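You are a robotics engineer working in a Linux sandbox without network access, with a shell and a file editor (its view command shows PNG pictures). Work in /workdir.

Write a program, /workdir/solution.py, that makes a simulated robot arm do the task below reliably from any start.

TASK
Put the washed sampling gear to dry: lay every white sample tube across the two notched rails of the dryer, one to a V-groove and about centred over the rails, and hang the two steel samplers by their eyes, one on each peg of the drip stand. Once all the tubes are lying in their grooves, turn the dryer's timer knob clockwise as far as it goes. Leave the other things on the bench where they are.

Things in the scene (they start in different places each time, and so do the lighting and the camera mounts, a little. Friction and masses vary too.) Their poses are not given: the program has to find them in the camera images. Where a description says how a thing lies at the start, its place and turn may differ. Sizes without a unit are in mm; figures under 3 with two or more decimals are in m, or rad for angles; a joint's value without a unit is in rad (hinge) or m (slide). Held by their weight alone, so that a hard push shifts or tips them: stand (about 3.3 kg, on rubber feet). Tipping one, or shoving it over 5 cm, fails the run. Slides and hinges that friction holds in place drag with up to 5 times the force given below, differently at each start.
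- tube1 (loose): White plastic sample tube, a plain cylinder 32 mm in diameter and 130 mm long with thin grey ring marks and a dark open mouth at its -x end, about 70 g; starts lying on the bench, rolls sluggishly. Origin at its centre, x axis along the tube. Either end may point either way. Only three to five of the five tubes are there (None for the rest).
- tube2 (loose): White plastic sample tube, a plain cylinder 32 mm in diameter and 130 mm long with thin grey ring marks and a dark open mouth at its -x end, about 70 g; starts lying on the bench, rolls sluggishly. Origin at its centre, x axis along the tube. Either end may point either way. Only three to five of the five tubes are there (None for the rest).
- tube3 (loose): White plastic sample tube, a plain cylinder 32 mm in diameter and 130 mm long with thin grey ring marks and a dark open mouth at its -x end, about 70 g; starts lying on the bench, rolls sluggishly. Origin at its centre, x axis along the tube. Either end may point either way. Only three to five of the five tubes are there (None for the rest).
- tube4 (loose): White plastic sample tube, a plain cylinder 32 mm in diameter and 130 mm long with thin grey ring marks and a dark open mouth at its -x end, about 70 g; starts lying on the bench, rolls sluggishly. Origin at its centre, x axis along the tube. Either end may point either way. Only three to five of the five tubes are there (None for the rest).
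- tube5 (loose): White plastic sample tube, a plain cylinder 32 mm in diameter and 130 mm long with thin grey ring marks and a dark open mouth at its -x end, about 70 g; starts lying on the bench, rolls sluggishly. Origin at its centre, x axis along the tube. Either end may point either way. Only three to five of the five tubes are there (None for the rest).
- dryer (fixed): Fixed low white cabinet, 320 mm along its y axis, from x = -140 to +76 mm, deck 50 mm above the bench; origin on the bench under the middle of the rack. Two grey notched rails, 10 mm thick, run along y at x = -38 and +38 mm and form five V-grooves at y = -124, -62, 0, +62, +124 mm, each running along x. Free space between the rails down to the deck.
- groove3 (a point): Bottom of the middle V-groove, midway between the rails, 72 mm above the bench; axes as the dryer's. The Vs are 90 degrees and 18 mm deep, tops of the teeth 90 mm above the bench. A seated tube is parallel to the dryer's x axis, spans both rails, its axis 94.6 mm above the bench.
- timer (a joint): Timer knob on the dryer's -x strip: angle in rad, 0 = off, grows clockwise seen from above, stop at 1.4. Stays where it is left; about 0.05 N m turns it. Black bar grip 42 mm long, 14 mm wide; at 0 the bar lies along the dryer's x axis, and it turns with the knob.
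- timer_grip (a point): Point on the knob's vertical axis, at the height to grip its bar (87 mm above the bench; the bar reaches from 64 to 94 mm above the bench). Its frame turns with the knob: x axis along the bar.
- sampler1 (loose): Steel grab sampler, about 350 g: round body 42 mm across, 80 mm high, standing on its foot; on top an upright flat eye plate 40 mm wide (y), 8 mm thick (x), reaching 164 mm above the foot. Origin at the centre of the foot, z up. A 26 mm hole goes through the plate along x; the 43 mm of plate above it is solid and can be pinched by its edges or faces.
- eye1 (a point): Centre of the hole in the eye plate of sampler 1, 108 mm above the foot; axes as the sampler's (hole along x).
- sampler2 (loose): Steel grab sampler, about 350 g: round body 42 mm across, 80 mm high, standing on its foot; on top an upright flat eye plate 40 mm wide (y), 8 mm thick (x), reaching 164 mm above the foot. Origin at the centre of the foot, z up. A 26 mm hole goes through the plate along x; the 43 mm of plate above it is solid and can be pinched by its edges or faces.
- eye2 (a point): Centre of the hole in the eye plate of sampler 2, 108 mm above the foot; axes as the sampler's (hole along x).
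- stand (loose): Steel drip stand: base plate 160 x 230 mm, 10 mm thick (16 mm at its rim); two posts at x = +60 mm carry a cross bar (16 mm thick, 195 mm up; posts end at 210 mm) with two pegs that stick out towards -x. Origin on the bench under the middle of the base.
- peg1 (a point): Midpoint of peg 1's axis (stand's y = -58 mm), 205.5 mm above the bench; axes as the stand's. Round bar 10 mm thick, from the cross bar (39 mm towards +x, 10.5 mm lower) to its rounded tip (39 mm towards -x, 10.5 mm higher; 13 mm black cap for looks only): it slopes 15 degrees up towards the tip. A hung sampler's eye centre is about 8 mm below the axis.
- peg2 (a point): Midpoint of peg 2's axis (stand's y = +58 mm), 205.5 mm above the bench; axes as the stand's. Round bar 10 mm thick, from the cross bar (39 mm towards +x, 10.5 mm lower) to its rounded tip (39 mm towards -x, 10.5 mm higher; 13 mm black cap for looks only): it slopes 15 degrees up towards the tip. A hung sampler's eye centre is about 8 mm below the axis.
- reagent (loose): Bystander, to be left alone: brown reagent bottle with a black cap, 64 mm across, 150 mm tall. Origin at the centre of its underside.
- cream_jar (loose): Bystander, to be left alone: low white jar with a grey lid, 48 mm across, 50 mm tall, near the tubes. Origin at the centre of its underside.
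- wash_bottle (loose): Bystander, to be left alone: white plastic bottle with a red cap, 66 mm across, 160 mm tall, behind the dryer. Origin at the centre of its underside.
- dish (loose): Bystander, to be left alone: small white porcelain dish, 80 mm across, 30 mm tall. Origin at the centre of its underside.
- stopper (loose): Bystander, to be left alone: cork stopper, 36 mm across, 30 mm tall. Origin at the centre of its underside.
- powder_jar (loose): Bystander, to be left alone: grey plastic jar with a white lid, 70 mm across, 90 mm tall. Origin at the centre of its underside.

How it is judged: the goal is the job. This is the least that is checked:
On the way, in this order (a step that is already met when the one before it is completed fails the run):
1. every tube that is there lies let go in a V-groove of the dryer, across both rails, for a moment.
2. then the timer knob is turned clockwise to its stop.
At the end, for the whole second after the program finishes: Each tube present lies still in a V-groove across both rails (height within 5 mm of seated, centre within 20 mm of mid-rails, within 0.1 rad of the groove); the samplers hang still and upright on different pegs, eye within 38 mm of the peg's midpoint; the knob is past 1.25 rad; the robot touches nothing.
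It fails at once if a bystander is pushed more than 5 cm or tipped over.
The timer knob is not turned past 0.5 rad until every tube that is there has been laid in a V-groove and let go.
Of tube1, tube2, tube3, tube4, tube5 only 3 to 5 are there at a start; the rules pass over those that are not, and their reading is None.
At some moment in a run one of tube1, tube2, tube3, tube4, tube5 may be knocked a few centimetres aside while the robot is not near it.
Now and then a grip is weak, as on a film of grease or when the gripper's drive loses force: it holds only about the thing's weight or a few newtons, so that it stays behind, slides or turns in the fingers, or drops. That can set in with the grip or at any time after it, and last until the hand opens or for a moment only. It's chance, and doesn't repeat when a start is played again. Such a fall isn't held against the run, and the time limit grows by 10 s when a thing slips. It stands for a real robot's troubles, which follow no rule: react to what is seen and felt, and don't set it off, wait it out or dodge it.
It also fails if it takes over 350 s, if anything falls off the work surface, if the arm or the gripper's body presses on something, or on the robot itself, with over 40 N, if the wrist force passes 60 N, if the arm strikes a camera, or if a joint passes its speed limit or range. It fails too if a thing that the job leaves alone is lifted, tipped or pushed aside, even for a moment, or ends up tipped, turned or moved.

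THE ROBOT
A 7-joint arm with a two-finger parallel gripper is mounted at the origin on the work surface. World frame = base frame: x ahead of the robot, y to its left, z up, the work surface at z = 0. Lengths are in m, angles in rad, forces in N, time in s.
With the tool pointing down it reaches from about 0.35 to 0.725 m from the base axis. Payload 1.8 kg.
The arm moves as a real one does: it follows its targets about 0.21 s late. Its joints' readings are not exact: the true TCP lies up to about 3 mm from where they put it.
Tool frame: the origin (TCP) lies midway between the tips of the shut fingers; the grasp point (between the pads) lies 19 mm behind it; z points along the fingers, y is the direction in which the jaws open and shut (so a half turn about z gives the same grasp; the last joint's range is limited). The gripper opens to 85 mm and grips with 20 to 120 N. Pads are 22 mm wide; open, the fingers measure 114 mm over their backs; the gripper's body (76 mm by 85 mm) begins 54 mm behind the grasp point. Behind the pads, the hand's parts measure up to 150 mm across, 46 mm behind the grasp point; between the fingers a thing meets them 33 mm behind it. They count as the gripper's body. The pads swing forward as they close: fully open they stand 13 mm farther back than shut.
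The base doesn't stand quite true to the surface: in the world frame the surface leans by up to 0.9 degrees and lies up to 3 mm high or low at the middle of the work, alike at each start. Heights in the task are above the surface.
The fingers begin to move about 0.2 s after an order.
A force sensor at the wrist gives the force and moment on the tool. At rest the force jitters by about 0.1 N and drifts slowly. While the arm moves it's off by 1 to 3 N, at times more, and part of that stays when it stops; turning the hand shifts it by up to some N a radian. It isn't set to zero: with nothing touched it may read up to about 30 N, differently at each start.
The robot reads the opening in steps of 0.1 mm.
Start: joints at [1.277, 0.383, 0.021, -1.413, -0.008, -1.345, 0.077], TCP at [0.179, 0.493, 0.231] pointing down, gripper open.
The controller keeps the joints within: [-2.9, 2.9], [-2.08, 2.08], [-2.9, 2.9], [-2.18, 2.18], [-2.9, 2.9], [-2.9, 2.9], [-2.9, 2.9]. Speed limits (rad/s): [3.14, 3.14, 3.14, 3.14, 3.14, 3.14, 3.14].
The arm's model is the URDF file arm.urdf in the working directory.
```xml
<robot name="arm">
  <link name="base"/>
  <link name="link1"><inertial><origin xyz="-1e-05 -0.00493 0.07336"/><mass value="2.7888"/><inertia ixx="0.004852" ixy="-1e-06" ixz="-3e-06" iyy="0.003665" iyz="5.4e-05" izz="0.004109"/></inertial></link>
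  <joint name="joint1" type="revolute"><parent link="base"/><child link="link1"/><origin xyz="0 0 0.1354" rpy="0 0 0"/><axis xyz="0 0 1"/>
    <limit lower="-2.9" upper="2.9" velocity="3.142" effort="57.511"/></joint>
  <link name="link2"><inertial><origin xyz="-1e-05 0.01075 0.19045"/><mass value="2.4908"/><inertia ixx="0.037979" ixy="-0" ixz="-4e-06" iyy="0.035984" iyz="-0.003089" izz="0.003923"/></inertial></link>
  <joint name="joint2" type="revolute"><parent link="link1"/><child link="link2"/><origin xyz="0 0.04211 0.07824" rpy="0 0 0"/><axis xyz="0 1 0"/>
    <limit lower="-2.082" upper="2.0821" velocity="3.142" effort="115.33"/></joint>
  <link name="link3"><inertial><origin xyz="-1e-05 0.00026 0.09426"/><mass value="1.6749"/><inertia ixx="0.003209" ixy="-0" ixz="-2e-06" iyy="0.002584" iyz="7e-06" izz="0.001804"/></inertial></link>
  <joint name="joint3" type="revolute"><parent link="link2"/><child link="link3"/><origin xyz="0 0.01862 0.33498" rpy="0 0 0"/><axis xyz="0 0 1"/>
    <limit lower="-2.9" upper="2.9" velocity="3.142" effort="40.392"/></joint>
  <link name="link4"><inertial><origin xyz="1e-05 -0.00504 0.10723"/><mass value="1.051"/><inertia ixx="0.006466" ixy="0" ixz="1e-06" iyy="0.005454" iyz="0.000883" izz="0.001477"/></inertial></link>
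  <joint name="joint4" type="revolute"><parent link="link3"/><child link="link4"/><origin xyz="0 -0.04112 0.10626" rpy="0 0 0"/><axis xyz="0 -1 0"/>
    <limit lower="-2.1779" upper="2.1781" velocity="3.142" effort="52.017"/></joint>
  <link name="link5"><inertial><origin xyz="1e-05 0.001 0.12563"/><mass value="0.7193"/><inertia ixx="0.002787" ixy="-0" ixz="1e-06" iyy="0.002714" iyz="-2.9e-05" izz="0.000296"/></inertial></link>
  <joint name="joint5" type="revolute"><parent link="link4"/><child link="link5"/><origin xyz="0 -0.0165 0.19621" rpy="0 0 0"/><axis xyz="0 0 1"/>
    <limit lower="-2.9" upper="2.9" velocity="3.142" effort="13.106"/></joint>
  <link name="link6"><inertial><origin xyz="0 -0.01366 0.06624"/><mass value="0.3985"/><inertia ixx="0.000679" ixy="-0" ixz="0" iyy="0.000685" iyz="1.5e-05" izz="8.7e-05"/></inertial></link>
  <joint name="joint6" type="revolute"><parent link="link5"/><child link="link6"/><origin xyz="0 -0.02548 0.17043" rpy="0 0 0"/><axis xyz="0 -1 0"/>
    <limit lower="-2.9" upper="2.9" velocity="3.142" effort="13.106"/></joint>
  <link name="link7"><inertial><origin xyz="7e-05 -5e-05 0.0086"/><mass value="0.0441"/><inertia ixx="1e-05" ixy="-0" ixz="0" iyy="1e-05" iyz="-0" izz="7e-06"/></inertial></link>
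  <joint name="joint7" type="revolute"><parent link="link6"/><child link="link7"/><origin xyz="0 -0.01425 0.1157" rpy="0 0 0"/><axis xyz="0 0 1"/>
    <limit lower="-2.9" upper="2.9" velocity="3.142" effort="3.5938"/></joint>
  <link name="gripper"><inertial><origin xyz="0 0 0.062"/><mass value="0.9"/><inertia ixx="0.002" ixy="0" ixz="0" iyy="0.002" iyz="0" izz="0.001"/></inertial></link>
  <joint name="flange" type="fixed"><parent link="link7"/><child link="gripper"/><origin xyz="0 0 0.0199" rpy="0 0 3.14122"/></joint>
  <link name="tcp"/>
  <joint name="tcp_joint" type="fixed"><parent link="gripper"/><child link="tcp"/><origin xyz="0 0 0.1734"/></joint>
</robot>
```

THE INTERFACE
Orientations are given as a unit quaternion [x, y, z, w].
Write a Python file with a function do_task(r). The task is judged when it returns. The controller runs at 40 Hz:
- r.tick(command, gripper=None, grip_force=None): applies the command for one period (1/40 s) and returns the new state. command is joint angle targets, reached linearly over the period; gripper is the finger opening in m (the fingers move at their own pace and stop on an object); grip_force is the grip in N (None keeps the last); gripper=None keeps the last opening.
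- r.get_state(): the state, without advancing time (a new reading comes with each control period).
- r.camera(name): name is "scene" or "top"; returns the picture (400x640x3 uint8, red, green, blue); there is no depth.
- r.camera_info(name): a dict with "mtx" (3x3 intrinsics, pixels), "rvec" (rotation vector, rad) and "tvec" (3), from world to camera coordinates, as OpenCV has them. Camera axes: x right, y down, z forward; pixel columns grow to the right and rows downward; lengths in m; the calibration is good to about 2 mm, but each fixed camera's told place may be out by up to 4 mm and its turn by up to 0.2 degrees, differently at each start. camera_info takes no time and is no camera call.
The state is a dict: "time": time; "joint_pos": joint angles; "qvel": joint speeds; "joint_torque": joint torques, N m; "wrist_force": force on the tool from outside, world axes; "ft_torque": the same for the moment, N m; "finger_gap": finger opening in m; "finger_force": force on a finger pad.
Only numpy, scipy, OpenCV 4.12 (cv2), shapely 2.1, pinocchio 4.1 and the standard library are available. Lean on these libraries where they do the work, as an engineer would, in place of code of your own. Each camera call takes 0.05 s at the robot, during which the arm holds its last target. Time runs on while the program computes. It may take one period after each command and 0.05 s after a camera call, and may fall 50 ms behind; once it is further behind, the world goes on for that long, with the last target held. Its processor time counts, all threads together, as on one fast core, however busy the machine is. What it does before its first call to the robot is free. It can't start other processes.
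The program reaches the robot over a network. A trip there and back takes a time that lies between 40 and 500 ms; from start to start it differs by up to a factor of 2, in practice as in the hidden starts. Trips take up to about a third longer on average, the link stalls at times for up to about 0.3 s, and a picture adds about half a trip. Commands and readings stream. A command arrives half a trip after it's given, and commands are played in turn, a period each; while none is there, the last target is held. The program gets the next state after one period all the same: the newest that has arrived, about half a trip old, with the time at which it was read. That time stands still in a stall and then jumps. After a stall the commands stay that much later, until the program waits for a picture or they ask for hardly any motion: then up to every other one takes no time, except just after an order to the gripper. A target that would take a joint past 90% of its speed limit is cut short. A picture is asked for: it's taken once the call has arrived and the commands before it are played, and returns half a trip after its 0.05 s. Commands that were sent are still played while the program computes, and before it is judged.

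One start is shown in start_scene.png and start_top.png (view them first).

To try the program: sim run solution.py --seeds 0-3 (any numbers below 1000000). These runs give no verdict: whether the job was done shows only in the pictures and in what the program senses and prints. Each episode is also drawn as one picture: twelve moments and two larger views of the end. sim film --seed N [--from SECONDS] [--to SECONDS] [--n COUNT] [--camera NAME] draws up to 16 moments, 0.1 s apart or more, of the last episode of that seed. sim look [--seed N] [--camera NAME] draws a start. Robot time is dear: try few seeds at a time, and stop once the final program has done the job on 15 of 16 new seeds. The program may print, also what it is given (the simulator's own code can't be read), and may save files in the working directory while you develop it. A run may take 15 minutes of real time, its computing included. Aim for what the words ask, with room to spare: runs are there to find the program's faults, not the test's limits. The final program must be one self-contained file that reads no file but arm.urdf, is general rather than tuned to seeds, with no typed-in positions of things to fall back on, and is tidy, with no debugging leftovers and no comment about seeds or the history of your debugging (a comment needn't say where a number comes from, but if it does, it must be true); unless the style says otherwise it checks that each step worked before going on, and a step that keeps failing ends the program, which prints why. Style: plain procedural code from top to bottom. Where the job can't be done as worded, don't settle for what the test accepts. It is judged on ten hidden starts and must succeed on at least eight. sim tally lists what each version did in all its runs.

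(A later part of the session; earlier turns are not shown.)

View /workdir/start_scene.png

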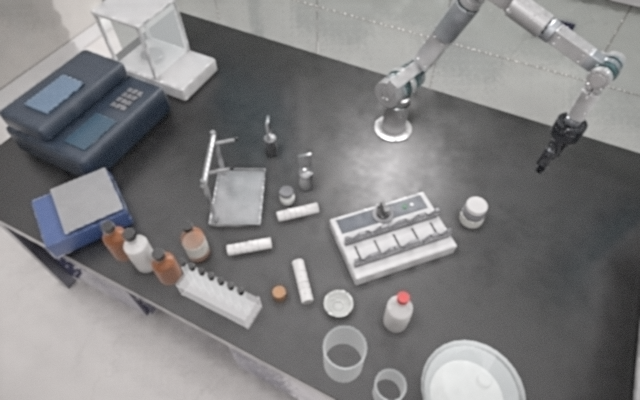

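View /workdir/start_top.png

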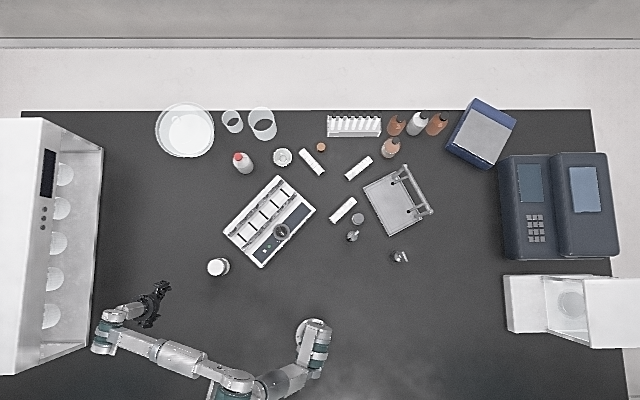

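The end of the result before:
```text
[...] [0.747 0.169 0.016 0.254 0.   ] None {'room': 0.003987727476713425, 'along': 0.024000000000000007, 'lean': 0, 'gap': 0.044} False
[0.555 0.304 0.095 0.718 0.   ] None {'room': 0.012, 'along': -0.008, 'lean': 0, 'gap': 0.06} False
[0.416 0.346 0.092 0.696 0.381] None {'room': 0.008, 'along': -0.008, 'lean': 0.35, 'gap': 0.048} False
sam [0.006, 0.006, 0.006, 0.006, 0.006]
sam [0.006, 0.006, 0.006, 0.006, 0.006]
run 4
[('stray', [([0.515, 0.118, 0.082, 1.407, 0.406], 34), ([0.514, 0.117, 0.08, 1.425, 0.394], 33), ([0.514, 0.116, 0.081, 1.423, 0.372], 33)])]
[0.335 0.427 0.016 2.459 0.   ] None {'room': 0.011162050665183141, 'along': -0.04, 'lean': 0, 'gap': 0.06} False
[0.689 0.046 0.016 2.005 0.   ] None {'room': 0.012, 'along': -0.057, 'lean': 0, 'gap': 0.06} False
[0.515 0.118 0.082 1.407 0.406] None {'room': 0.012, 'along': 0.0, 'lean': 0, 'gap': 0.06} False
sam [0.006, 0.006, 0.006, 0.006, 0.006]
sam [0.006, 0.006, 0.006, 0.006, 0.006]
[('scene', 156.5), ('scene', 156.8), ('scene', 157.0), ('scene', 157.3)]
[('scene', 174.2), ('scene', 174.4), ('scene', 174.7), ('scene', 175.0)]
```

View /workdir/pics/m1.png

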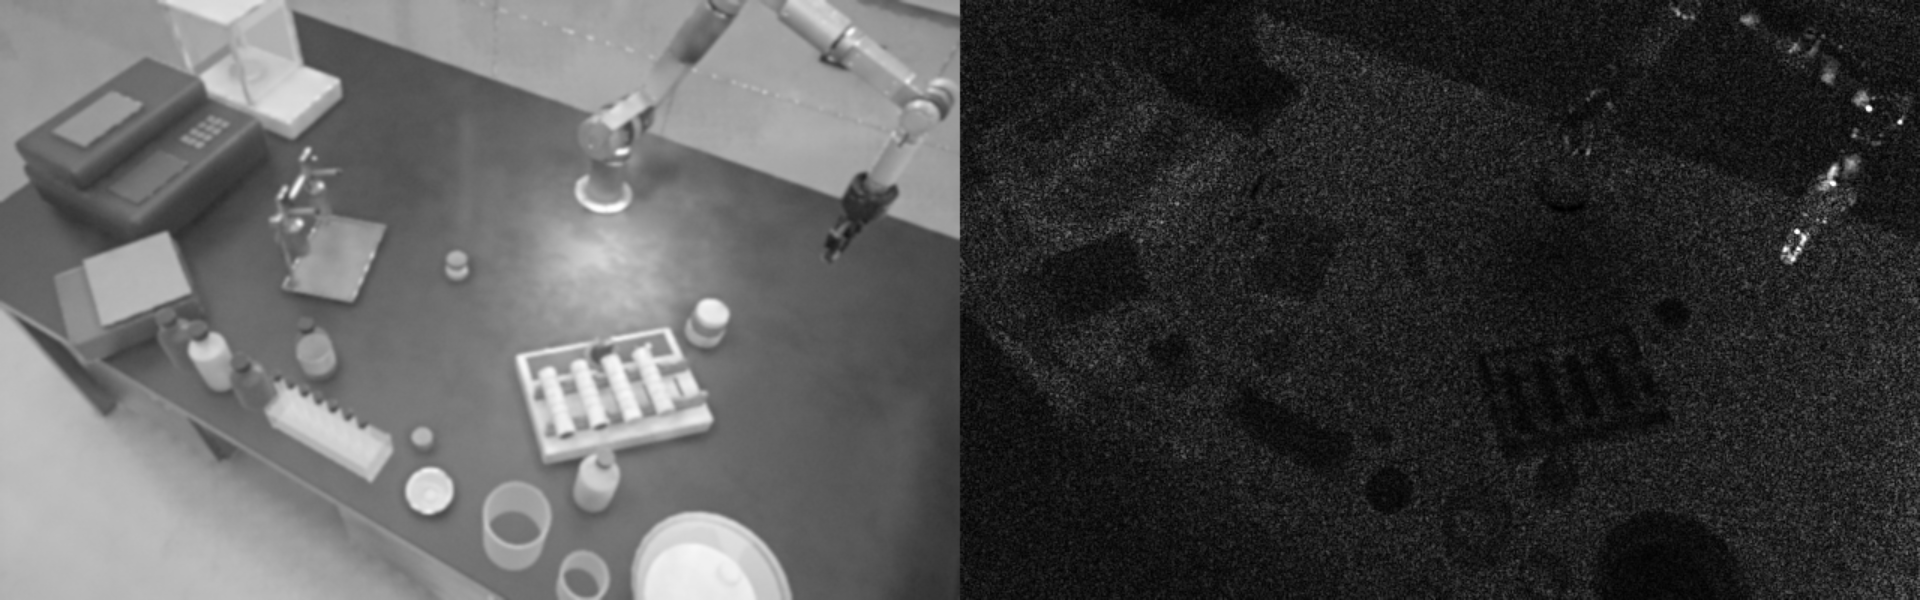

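```bash
cd /workdir; cat > dev/faults.py <<'E'


def do_task(r):
    mode = {32816: "mid", 46531: "front", 1094: "low", 38130: "tubes", 22488: "front", 4784: "mid"}[int(abs(r.camera_info("top")["tvec"][0]) * 1e6)]
    print("mode", mode)
    arm = connect(r); scene = survey(r, arm["home"]); G = globals()
    real_hang, real_lay = hang_sampler, lay_tube
    n = [0]
    def faulty_hang(arm, scene, grasp, peg):
        n[0] += 1
        if n[0] > 1: return real_hang(arm, scene, grasp, peg)
        if mode == "low":
            move(arm, grasp["position"], speed=0.02); settle(arm); set_fingers(arm, 0.05, speed=0.05)
            move(arm, grasp["position"] + 0.017 * UP); settle(arm); close_on(arm, 0.04, 40)
            return real_hang(arm, scene, grasp, peg)
        real_tick = tick; front = place(scene["stand"], peg_point(peg, -0.07)); d0 = np.linalg.norm((front - grasp["position"])[:2])
        def t(arm, joints=None, gap=None, force=None):
            if np.linalg.norm((hand_pose(arm)[0] - front)[:2]) < (0.006 if mode == "front" else 0.8 * d0) and n[0] == 1:
                real_tick(arm, joints, 0.044, None); n[0] = 1.5; n.append(16)
            elif n[0] == 1.5:
                n[1] -= 1; real_tick(arm, joints, 0.026 if n[1] == 0 else None, None)
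                if n[1] == 0: n[0] = 2
            else: real_tick(arm, joints, gap, force)
        G["tick"] = t
        try: return real_hang(arm, scene, grasp, peg)
        finally: G["tick"] = real_tick
    def faulty_lay(arm, scene, grasp):
        n[0] += 1
        if n[0] not in (1, 3): return real_lay(arm, scene, grasp)
        dryer = scene["dryer"]; hover(arm, scene, grasp); descend(arm, grasp, 0.025); lift(arm, grasp, 0.032, 40)
        goal = np.r_[place(dryer, (-0.06, 0.04, 0.125)), dryer[3] + 0.4, 0] if n[0] == 1 else np.r_[place(dryer, (-0.03, -0.205, 0.018)), dryer[3], 0]
        p, turn = min((carried_to(grasp, goal + (0, 0, 0, f, 0)) for f in (0, np.pi)), key=lambda x: abs(wrap(azimuth(x[1][:, 0]) - azimuth(x[0]))))
        travel(arm, obstacles(scene, grasp["pose"]), p, turn, 0.01); settle(arm); set_fingers(arm, 0.04, speed=0.04)
        if n[0] == 3:
            move(arm, p + 0.04 * UP); s = place(dryer, (-0.03, -0.245, 0.01)); tick(arm, gap=0.0); t2 = pointing_down(hand_yaw(s, dryer[3] + np.pi / 2))
            move(arm, s + 0.045 * UP, t2); move(arm, s, speed=0.04); move(arm, place(dryer, (-0.03, -0.207, 0.01)), speed=0.015, steady=True); settle(arm); move(arm, s)
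        back_off(arm, 0.06)
    if mode == "tubes":
        G["lay_tube"] = faulty_lay; lay_tubes(arm, scene)
    else:
        scene["views"] = [{**v, "empty": e} for v, e in zip(scene["views"], scene["empties"])]
        G["hang_sampler"] = faulty_hang; hang_samplers(arm, scene)
    print("finished")
E
cat solution.py dev/faults.py dev/wrap.py > dev/x.py; time sim run dev/x.py --seeds 0-3
```

```text
seed 0: ran (189.98 s, 10.08 s of it while the program computed)
  peaks (forces smoothed over 0.04 s; joint_speed as a share of its limit): {'wrist_N': 9.21, 'joint_speed': 0.59}
  printed:
    0.0 mode mid
    2.6 refit [(array([ 0.3114, -0.3059,  0.    ,  2.2301,  0.    ]), np.float64(78.98945999145508)), (array([ 0.4168, -0.1514,  0.    ,  3.0477,  0.    ]), np.float64(78.01090011596679))]
    14.2 peg shift 0.000535410423276166 0.00019736098544735972
    15.0 sampler [ 0.4168 -0.1514  0.      3.0477  0.    ] 0.006 0.04
    21.9 spin 0
    23.3 edges 0.006 0.066
    31.0 lift 0.038821999999999995 80.68101525306702 3.694525975697087
    34.3 the sampler slipped out of the fingers
    39.8 refit [(array([ 0.3113, -0.3059,  0.    ,  2.2371,  0.    ]), np.float64(79.01331024169922)), (array([ 0.4112, -0.1533,  0.    ,  3.1202,  0.    ]), np.float64(1.104324448108673))]
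    39.8 hangs -0.058 [ 0.0117 -0.0549  0.0876] [1.3605 1.4424]
    39.8 hangs 0.058 [0.009  0.0554 0.0925] [2.107  1.0278]
    40.8 dropped ('sam', array([ 0.5513, -0.0286,  0.021 ,  2.8116,  0.    ]), np.float32(67.36858), array([0.4054, 0.015 , 0.    , 1.1995, 0.    ]), np.float64(47.55435428619385))
    40.8 a sampler has fallen over
    40.8 fallen [ 0.5513 -0.0286  0.021   2.8116  0.    ] {'merit': 0.01, 'room': 0.012, 'position': array([ 0.5136, -0.0157,  0.0123]), 'turn': array([[ 0.9166, -0.324 ,  0.2341],
           [-0.314 , -0.946 , -0.0802],
           [ 0.2474, -0.    , -0.9689]]), 'gap': 0.07, 'along': 0.042, 'lean': 0.25, 'pose': array([ 0.5513, -0.0286,  0.021 ,  2.8116,  0.    ])}
    49.7 lift 0.038821999999999995 100.86031079292297 4.276350613376596
    68.4 refit [(array([ 0.2972, -0.3096,  0.    ,  1.3211,  0.    ]), np.float64(7.5532749325037))]
    68.4 hangs -0.058 [ 0.0113 -0.0557  0.0887] [1.6331 1.4867]
    68.4 hangs 0.058 [0.0118 0.0542 0.0961] [1.5986 1.1097]
    69.3 dropped ('sam', array([ 0.3404, -0.2812,  0.021 ,  0.7073,  0.    ]), np.float32(64.874306), array([ 0.2056, -0.3599,  0.    ,  2.4894,  0.    ]), np.float64(39.224725532531735))
    69.3 a sampler has fallen over
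    69.3 fallen [ 0.3404 -0.2812  0.021   0.7073  0.    ] {'merit': 0.012, 'room': 0.012, 'position': array([ 0.3697, -0.2562,  0.0127]), 'turn': array([[ 0.7001,  0.6498, -0.296 ],
           [ 0.5985, -0.7601, -0.2531],
           [-0.3894,  0.    , -0.9211]]), 'gap': 0.07, 'along': 0.042, 'lean': 0.4, 'pose': array([ 0.3404, -0.2812,  0.021 ,  0.7073,  0.    ])}
    78.5 lift 0.039057999999999995 100.785391330719 3.442766852261034
    95.5 refit []
    95.5 hangs -0.058 [ 0.0107 -0.0561  0.0895] [1.4713 1.0557]
    95.6 hangs 0.058 [0.0077 0.0553 0.094 ] [2.0403 1.1244]
    96.7 dropped ('sam', array([ 0.2191, -0.3554,  0.021 ,  3.8027,  0.    ]), np.float32(63.389862), array([ 0.3373, -0.255 ,  0.    ,  2.4228,  0.    ]), np.float64(82.23996810913086))
    97.7 dropped ('sam', array([ 0.2191, -0.3554,  0.021 ,  3.8027,  0.    ]), np.float32(63.389862), array([ 0.207 , -0.3609,  0.    ,  2.5777,  0.    ]), np.float64(38.975802993774415))
    97.7 a sampler has fallen over
    97.7 fallen [ 0.2191 -0.3554  0.021   3.8027  0.    ] {'merit': 0.012, 'room': 0.012, 'position': array([ 0.1887, -0.3791,  0.0127]), 'turn': array([[-0.727 , -0.614 ,  0.3074],
           [-0.5655,  0.7893,  0.2391],
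           [-0.3894, -0.    , -0.9211]]), 'gap': 0.07, 'along': 0.042, 'lean': 0.4, 'pose': array([ 0.2191, -0.3554,  0.021 ,  3.8027,  0.    ])}
    107.1 lift 0.039057999999999995 100.84983944892883 4.2217766979886555
    125.7 refit [(array([ 0.3372, -0.2557,  0.    ,  2.3756,  0.    ]), np.float64(80.78903274536133))]
    125.7 hangs -0.058 [ 0.0116 -0.0563  0.0906] [1.3113 1.0436]
    125.7 hangs 0.058 [0.0077 0.0553 0.0942] [2.0493 0.8101]
    126.7 dropped ('sam', array([ 0.2927, -0.2815,  0.021 ,  4.0691,  0.    ]), np.float32(18.076721), array([ 0.2128, -0.366 ,  0.    ,  2.6978,  0.    ]), np.float64(68.0733470916748))
    126.7 sampler [ 0.3372 -0.2557  0.      2.3756  0.    ] 0.006 0.04
    133.1 spin 0
    134.4 edges 0.006 0.066
    141.5 lift 0.038821999999999995 80.53938031196594 3.7975841737734637
    154.0 seat [-0.     -0.0006 -0.0096] 80.56925296783447
    155.5 sampler [ 0.2128 -0.366   0.      2.6978  0.    ] 0.006 0.04
    163.1 spin 0
    164.3 edges 0.006 0.066
    171.4 lift 0.038821999999999995 80.69689393043518 4.382366622092637
    182.7 seat [-0.0001 -0.0008 -0.0098] 80.8562958240509
    188.5 refit []
    188.5 hangs -0.058 [ 0.051  -0.0595  0.0849] [17.3243 19.3893]
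    188.5 hangs 0.058 [0.0566 0.0568 0.0763] [16.2345 19.213 ]
    188.5 finished
    data/run016_32816.pkl
seed 1: ran (130.19 s, 5.97 s of it while the program computed)
  peaks (forces smoothed over 0.04 s; joint_speed as a share of its limit): {'wrist_N': 11.17, 'joint_speed': 0.59}
  printed:
    0.0 mode front
    2.7 refit [(array([ 0.3054, -0.3181,  0.    ,  0.9642,  0.    ]), np.float64(67.53946723937989)), (array([ 0.354 , -0.3747,  0.    ,  0.4407,  0.    ]), np.float64(63.540676498413085))]
    14.4 peg shift -0.0037681725760771094 -7.767239384517954e-06
    15.1 sampler [ 0.354  -0.3747  0.      0.4407  0.    ] 0.006 0.04
    21.2 spin -0.4
    23.6 edges 0.006 0.066
    31.4 lift 0.038821999999999995 80.6292450428009 3.3560787177708464
    34.7 the sampler slipped out of the fingers
    40.5 refit [(array([ 0.3054, -0.318 ,  0.    ,  0.9683,  0.    ]), np.float64(66.35284423828125)), (array([ 0.3507, -0.3783,  0.    ,  0.0134,  0.    ]), np.float64(9.571156695485115))]
    40.5 hangs -0.058 [ 0.0422 -0.0547  0.0834] [3.5951 0.8824]
    40.5 hangs 0.058 [0.0139 0.0628 0.093 ] [2.4931 0.8523]
    41.5 dropped ('sam', array([ 0.5641, -0.3357,  0.021 ,  0.3144,  0.    ]), np.float32(64.37045), array([ 0.6474, -0.2382,  0.    , -0.8981,  0.    ]), np.float64(50.82275276184082))
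    41.5 a sampler has fallen over
    41.6 fallen [ 0.5641 -0.3357  0.021   0.3144  0.    ] {'merit': np.float64(0.0031938110638357756), 'room': np.float64(0.007593811063835776), 'position': array([ 0.6248, -0.3159,  0.0123]), 'turn': array([[ 0.9214,  0.3093, -0.2353],
           [ 0.2997, -0.951 , -0.0765],
           [-0.2474,  0.    , -0.9689]]), 'gap': 0.058, 'along': 0.066, 'lean': 0.25, 'pose': array([ 0.5641, -0.3357,  0.021 ,  0.3144,  0.    ])}
    51.7 lift 0.042008 95.50072073936462 4.2615287483123
    70.3 refit [(array([ 0.3055, -0.3181,  0.    ,  0.9569,  0.    ]), np.float64(66.74468383789062))]
    70.3 hangs -0.058 [ 0.0419 -0.0546  0.084 ] [3.5939 1.136 ]
    70.3 hangs 0.058 [0.0021 0.067  0.0914] [3.6802 0.6826]
    71.3 dropped ('sam', array([ 0.3854, -0.4004,  0.031 ,  4.5476,  0.    ]), np.float32(20.623417), array([ 0.243 , -0.439 ,  0.    ,  4.1435,  0.    ]), np.float64(65.80641670227051))
    71.3 sampler [ 0.3055 -0.3181  0.      0.9569  0.    ] 0.006 0.04
    78.2 spin 0
    79.4 edges 0.006 0.066
    86.5 lift 0.038821999999999995 80.71031212806702 4.161299847938375
    96.2 seat [-0.     -0.0004 -0.0083] 80.68917274475098
    97.7 sampler [ 0.243  -0.439   0.      4.1435  0.    ] 0.006 0.04
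    104.6 spin 0
    105.9 edges 0.006 0.066
    112.9 lift 0.038821999999999995 80.64514875411987 4.015458382923493
    122.6 seat [ 0.0002 -0.0004 -0.0084] 80.68717360496521
    128.7 refit []
    128.7 hangs -0.058 [ 0.0504 -0.0552  0.0815] [28.6116 11.5499]
    128.7 hangs 0.058 [0.0501 0.0599 0.0824] [30.1962 14.2055]
    128.7 finished
    data/run014_46531.pkl
seed 2: ran (102.79 s, 3.41 s of it while the program computed)
  peaks (forces smoothed over 0.04 s; joint_speed as a share of its limit): {'wrist_N': 5.78, 'joint_speed': 0.59}
  printed:
    0.0 mode low
    2.7 refit [(array([ 0.3892, -0.273 ,  0.    ,  1.4849,  0.    ]), np.float64(71.71089096069336)), (array([ 0.2879, -0.36  ,  0.    ,  1.7751,  0.    ]), np.float64(66.0732292175293))]
    15.1 peg shift -0.0003224675938218903 9.255126859971513e-05
    15.8 sampler [ 0.3892 -0.273   0.      1.4849  0.    ] 0.006 0.04
    22.4 spin 0
    23.7 edges 0.006 0.066
    30.9 lift 0.038821999999999995 80.73931217193604 4.5714093423470965
    37.4 the sampler slipped out of the fingers
    43.3 refit [(array([ 0.3892, -0.2727,  0.    ,  1.4491,  0.    ]), np.float64(71.09144134521485)), (array([ 0.2879, -0.36  ,  0.    ,  1.7751,  0.    ]), np.float64(66.28183364868164))]
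    43.3 sampler [ 0.3892 -0.2727  0.      1.4491  0.    ] 0.006 0.04
    49.9 spin 0
    51.2 edges 0.006 0.066
    58.2 lift 0.038821999999999995 80.72943449020386 4.53202596931171
    67.9 seat [ 0.     -0.0005 -0.0088] 80.742666721344
    69.4 sampler [ 0.2879 -0.36    0.      1.7751  0.    ] 0.006 0.04
    76.8 spin 0
    78.1 edges 0.006 0.066
    85.3 lift 0.038821999999999995 79.11734461784363 3.1268295185789405
    94.9 seat [ 0.0002 -0.0015 -0.0091] 79.63217854499817
    101.3 refit []
    101.3 hangs -0.058 [ 0.0495 -0.0594  0.084 ] [25.4293 17.8952]
    101.4 hangs 0.058 [0.0529 0.0576 0.0824] [26.1829 15.1605]
    101.4 finished
    data/run013_1094.pkl
seed 3: ran (156.7 s, 18.02 s of it while the program computed)
  peaks (forces smoothed over 0.04 s; joint_speed as a share of its limit): {'wrist_N': 14.76, 'joint_speed': 0.59}
  printed:
    0.0 mode tubes
    2.4 racked []
    10.2 lift 0.030562 40.055410265922546 None
    18.3 racked [([-0.081, 0.065, 0.087], 0.32)]
    18.4 tube [0.4314 0.2589 0.0875 0.7679 0.3166] {'room': np.float64(0.011712753418434751), 'gap': 0.06, 'along': -0.057, 'lean': 0} 0.124
    20.7 knock area 0.0
    24.5 the fingers did not close on the thing
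    30.0 racked [([-0.076, 0.064, 0.091], 0.42)]
    36.8 lift 0.030208 39.448617696762085 None
    53.9 racked []
    54.6 tube [ 0.5483 -0.171   0.016   2.1329  0.    ] {'room': 0.012, 'gap': 0.06, 'along': np.float64(0.0), 'lean': 0} 0.124
    58.0 knock area 0.0
    62.4 lift 0.030562 39.915552735328674 None
    70.2 touch None 39.85915660858154
    75.6 racked [([-0.0, 0.125, 0.095], 0.0)]
    76.3 tube [ 0.5068 -0.0223  0.016   2.7395  0.    ] {'room': np.float64(0.011434110545756847), 'gap': 0.06, 'along': np.float64(-0.04), 'lean': 0} 0.062
    80.3 knock area 0.0
    84.6 lift 0.030562 39.82414662837982 None
    91.5 touch [0.0007 0.     0.0068] 44.18963134288788
    97.0 racked [([-0.003, 0.063, 0.095], 0.0), ([-0.001, 0.125, 0.095], 0.0)]
    97.7 tube [0.4336 0.0775 0.016  2.9216 0.    ] {'room': np.float64(0.011607711084419475), 'gap': 0.06, 'along': np.float64(0.0), 'lean': 0} 0.0
    100.4 knock area 0.0
    104.7 lift 0.030562 39.62239980697632 None
    110.8 touch None 39.593095779418945
    116.3 racked [([-0.001, 0.002, 0.095], 0.0), ([-0.003, 0.063, 0.095], 0.0), ([-0.001, 0.125, 0.095], 0.0)]
    117.0 pushing a hemmed-in tube into the open
    135.3 racked [([-0.001, 0.002, 0.095], 0.0), ([-0.003, 0.063, 0.095], 0.0), ([-0.001, 0.125, 0.095], 0.0)]
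    135.4 tube [0.5881 0.0685 0.016  0.8012 0.    ] {'room': 0.012, 'gap': 0.06, 'along': -0.057, 'lean': 0} -0.062
    138.4 knock area 0.0
    142.7 lift 0.030444 39.53899025917053 None
    147.9 touch None 39.59336221218109
    153.1 racked [([-0.001, -0.061, 0.095], 0.0), ([-0.001, 0.001, 0.095], 0.0), ([-0.003, 0.063, 0.095], 0.0), ([-0.001, 0.125, 0.095], 0.0)]
    Traceback (most recent call last):
      File "/workdir/dev/x.py", line 1422, in do_task
        _inner(W())
        ~~~~~~^^^^^
      File "/workdir/dev/x.py", line 1399, in do_task
        G["lay_tube"] = faulty_lay; lay_tubes(arm, scene)
                                    ~~~~~~~~~^^^^^^^^^^^^
      File "/workdir/dev/x.py", line 1272, in lay_tubes
        raise RuntimeError("a tube has gone out of sight")
    RuntimeError: a tube has gone out of sight
    
    data/run015_38130.pkl
seed 0 drawn, picture: /workdir/pics/film_32_0.png
seed 1 drawn, picture: /workdir/pics/film_32_1.png
seed 2 drawn, picture: /workdir/pics/film_32_2.png
seed 3 drawn, picture: /workdir/pics/film_32_3.png
4 run

real	11m4.272s
user	0m0.075s
sys	0m0.026s
```

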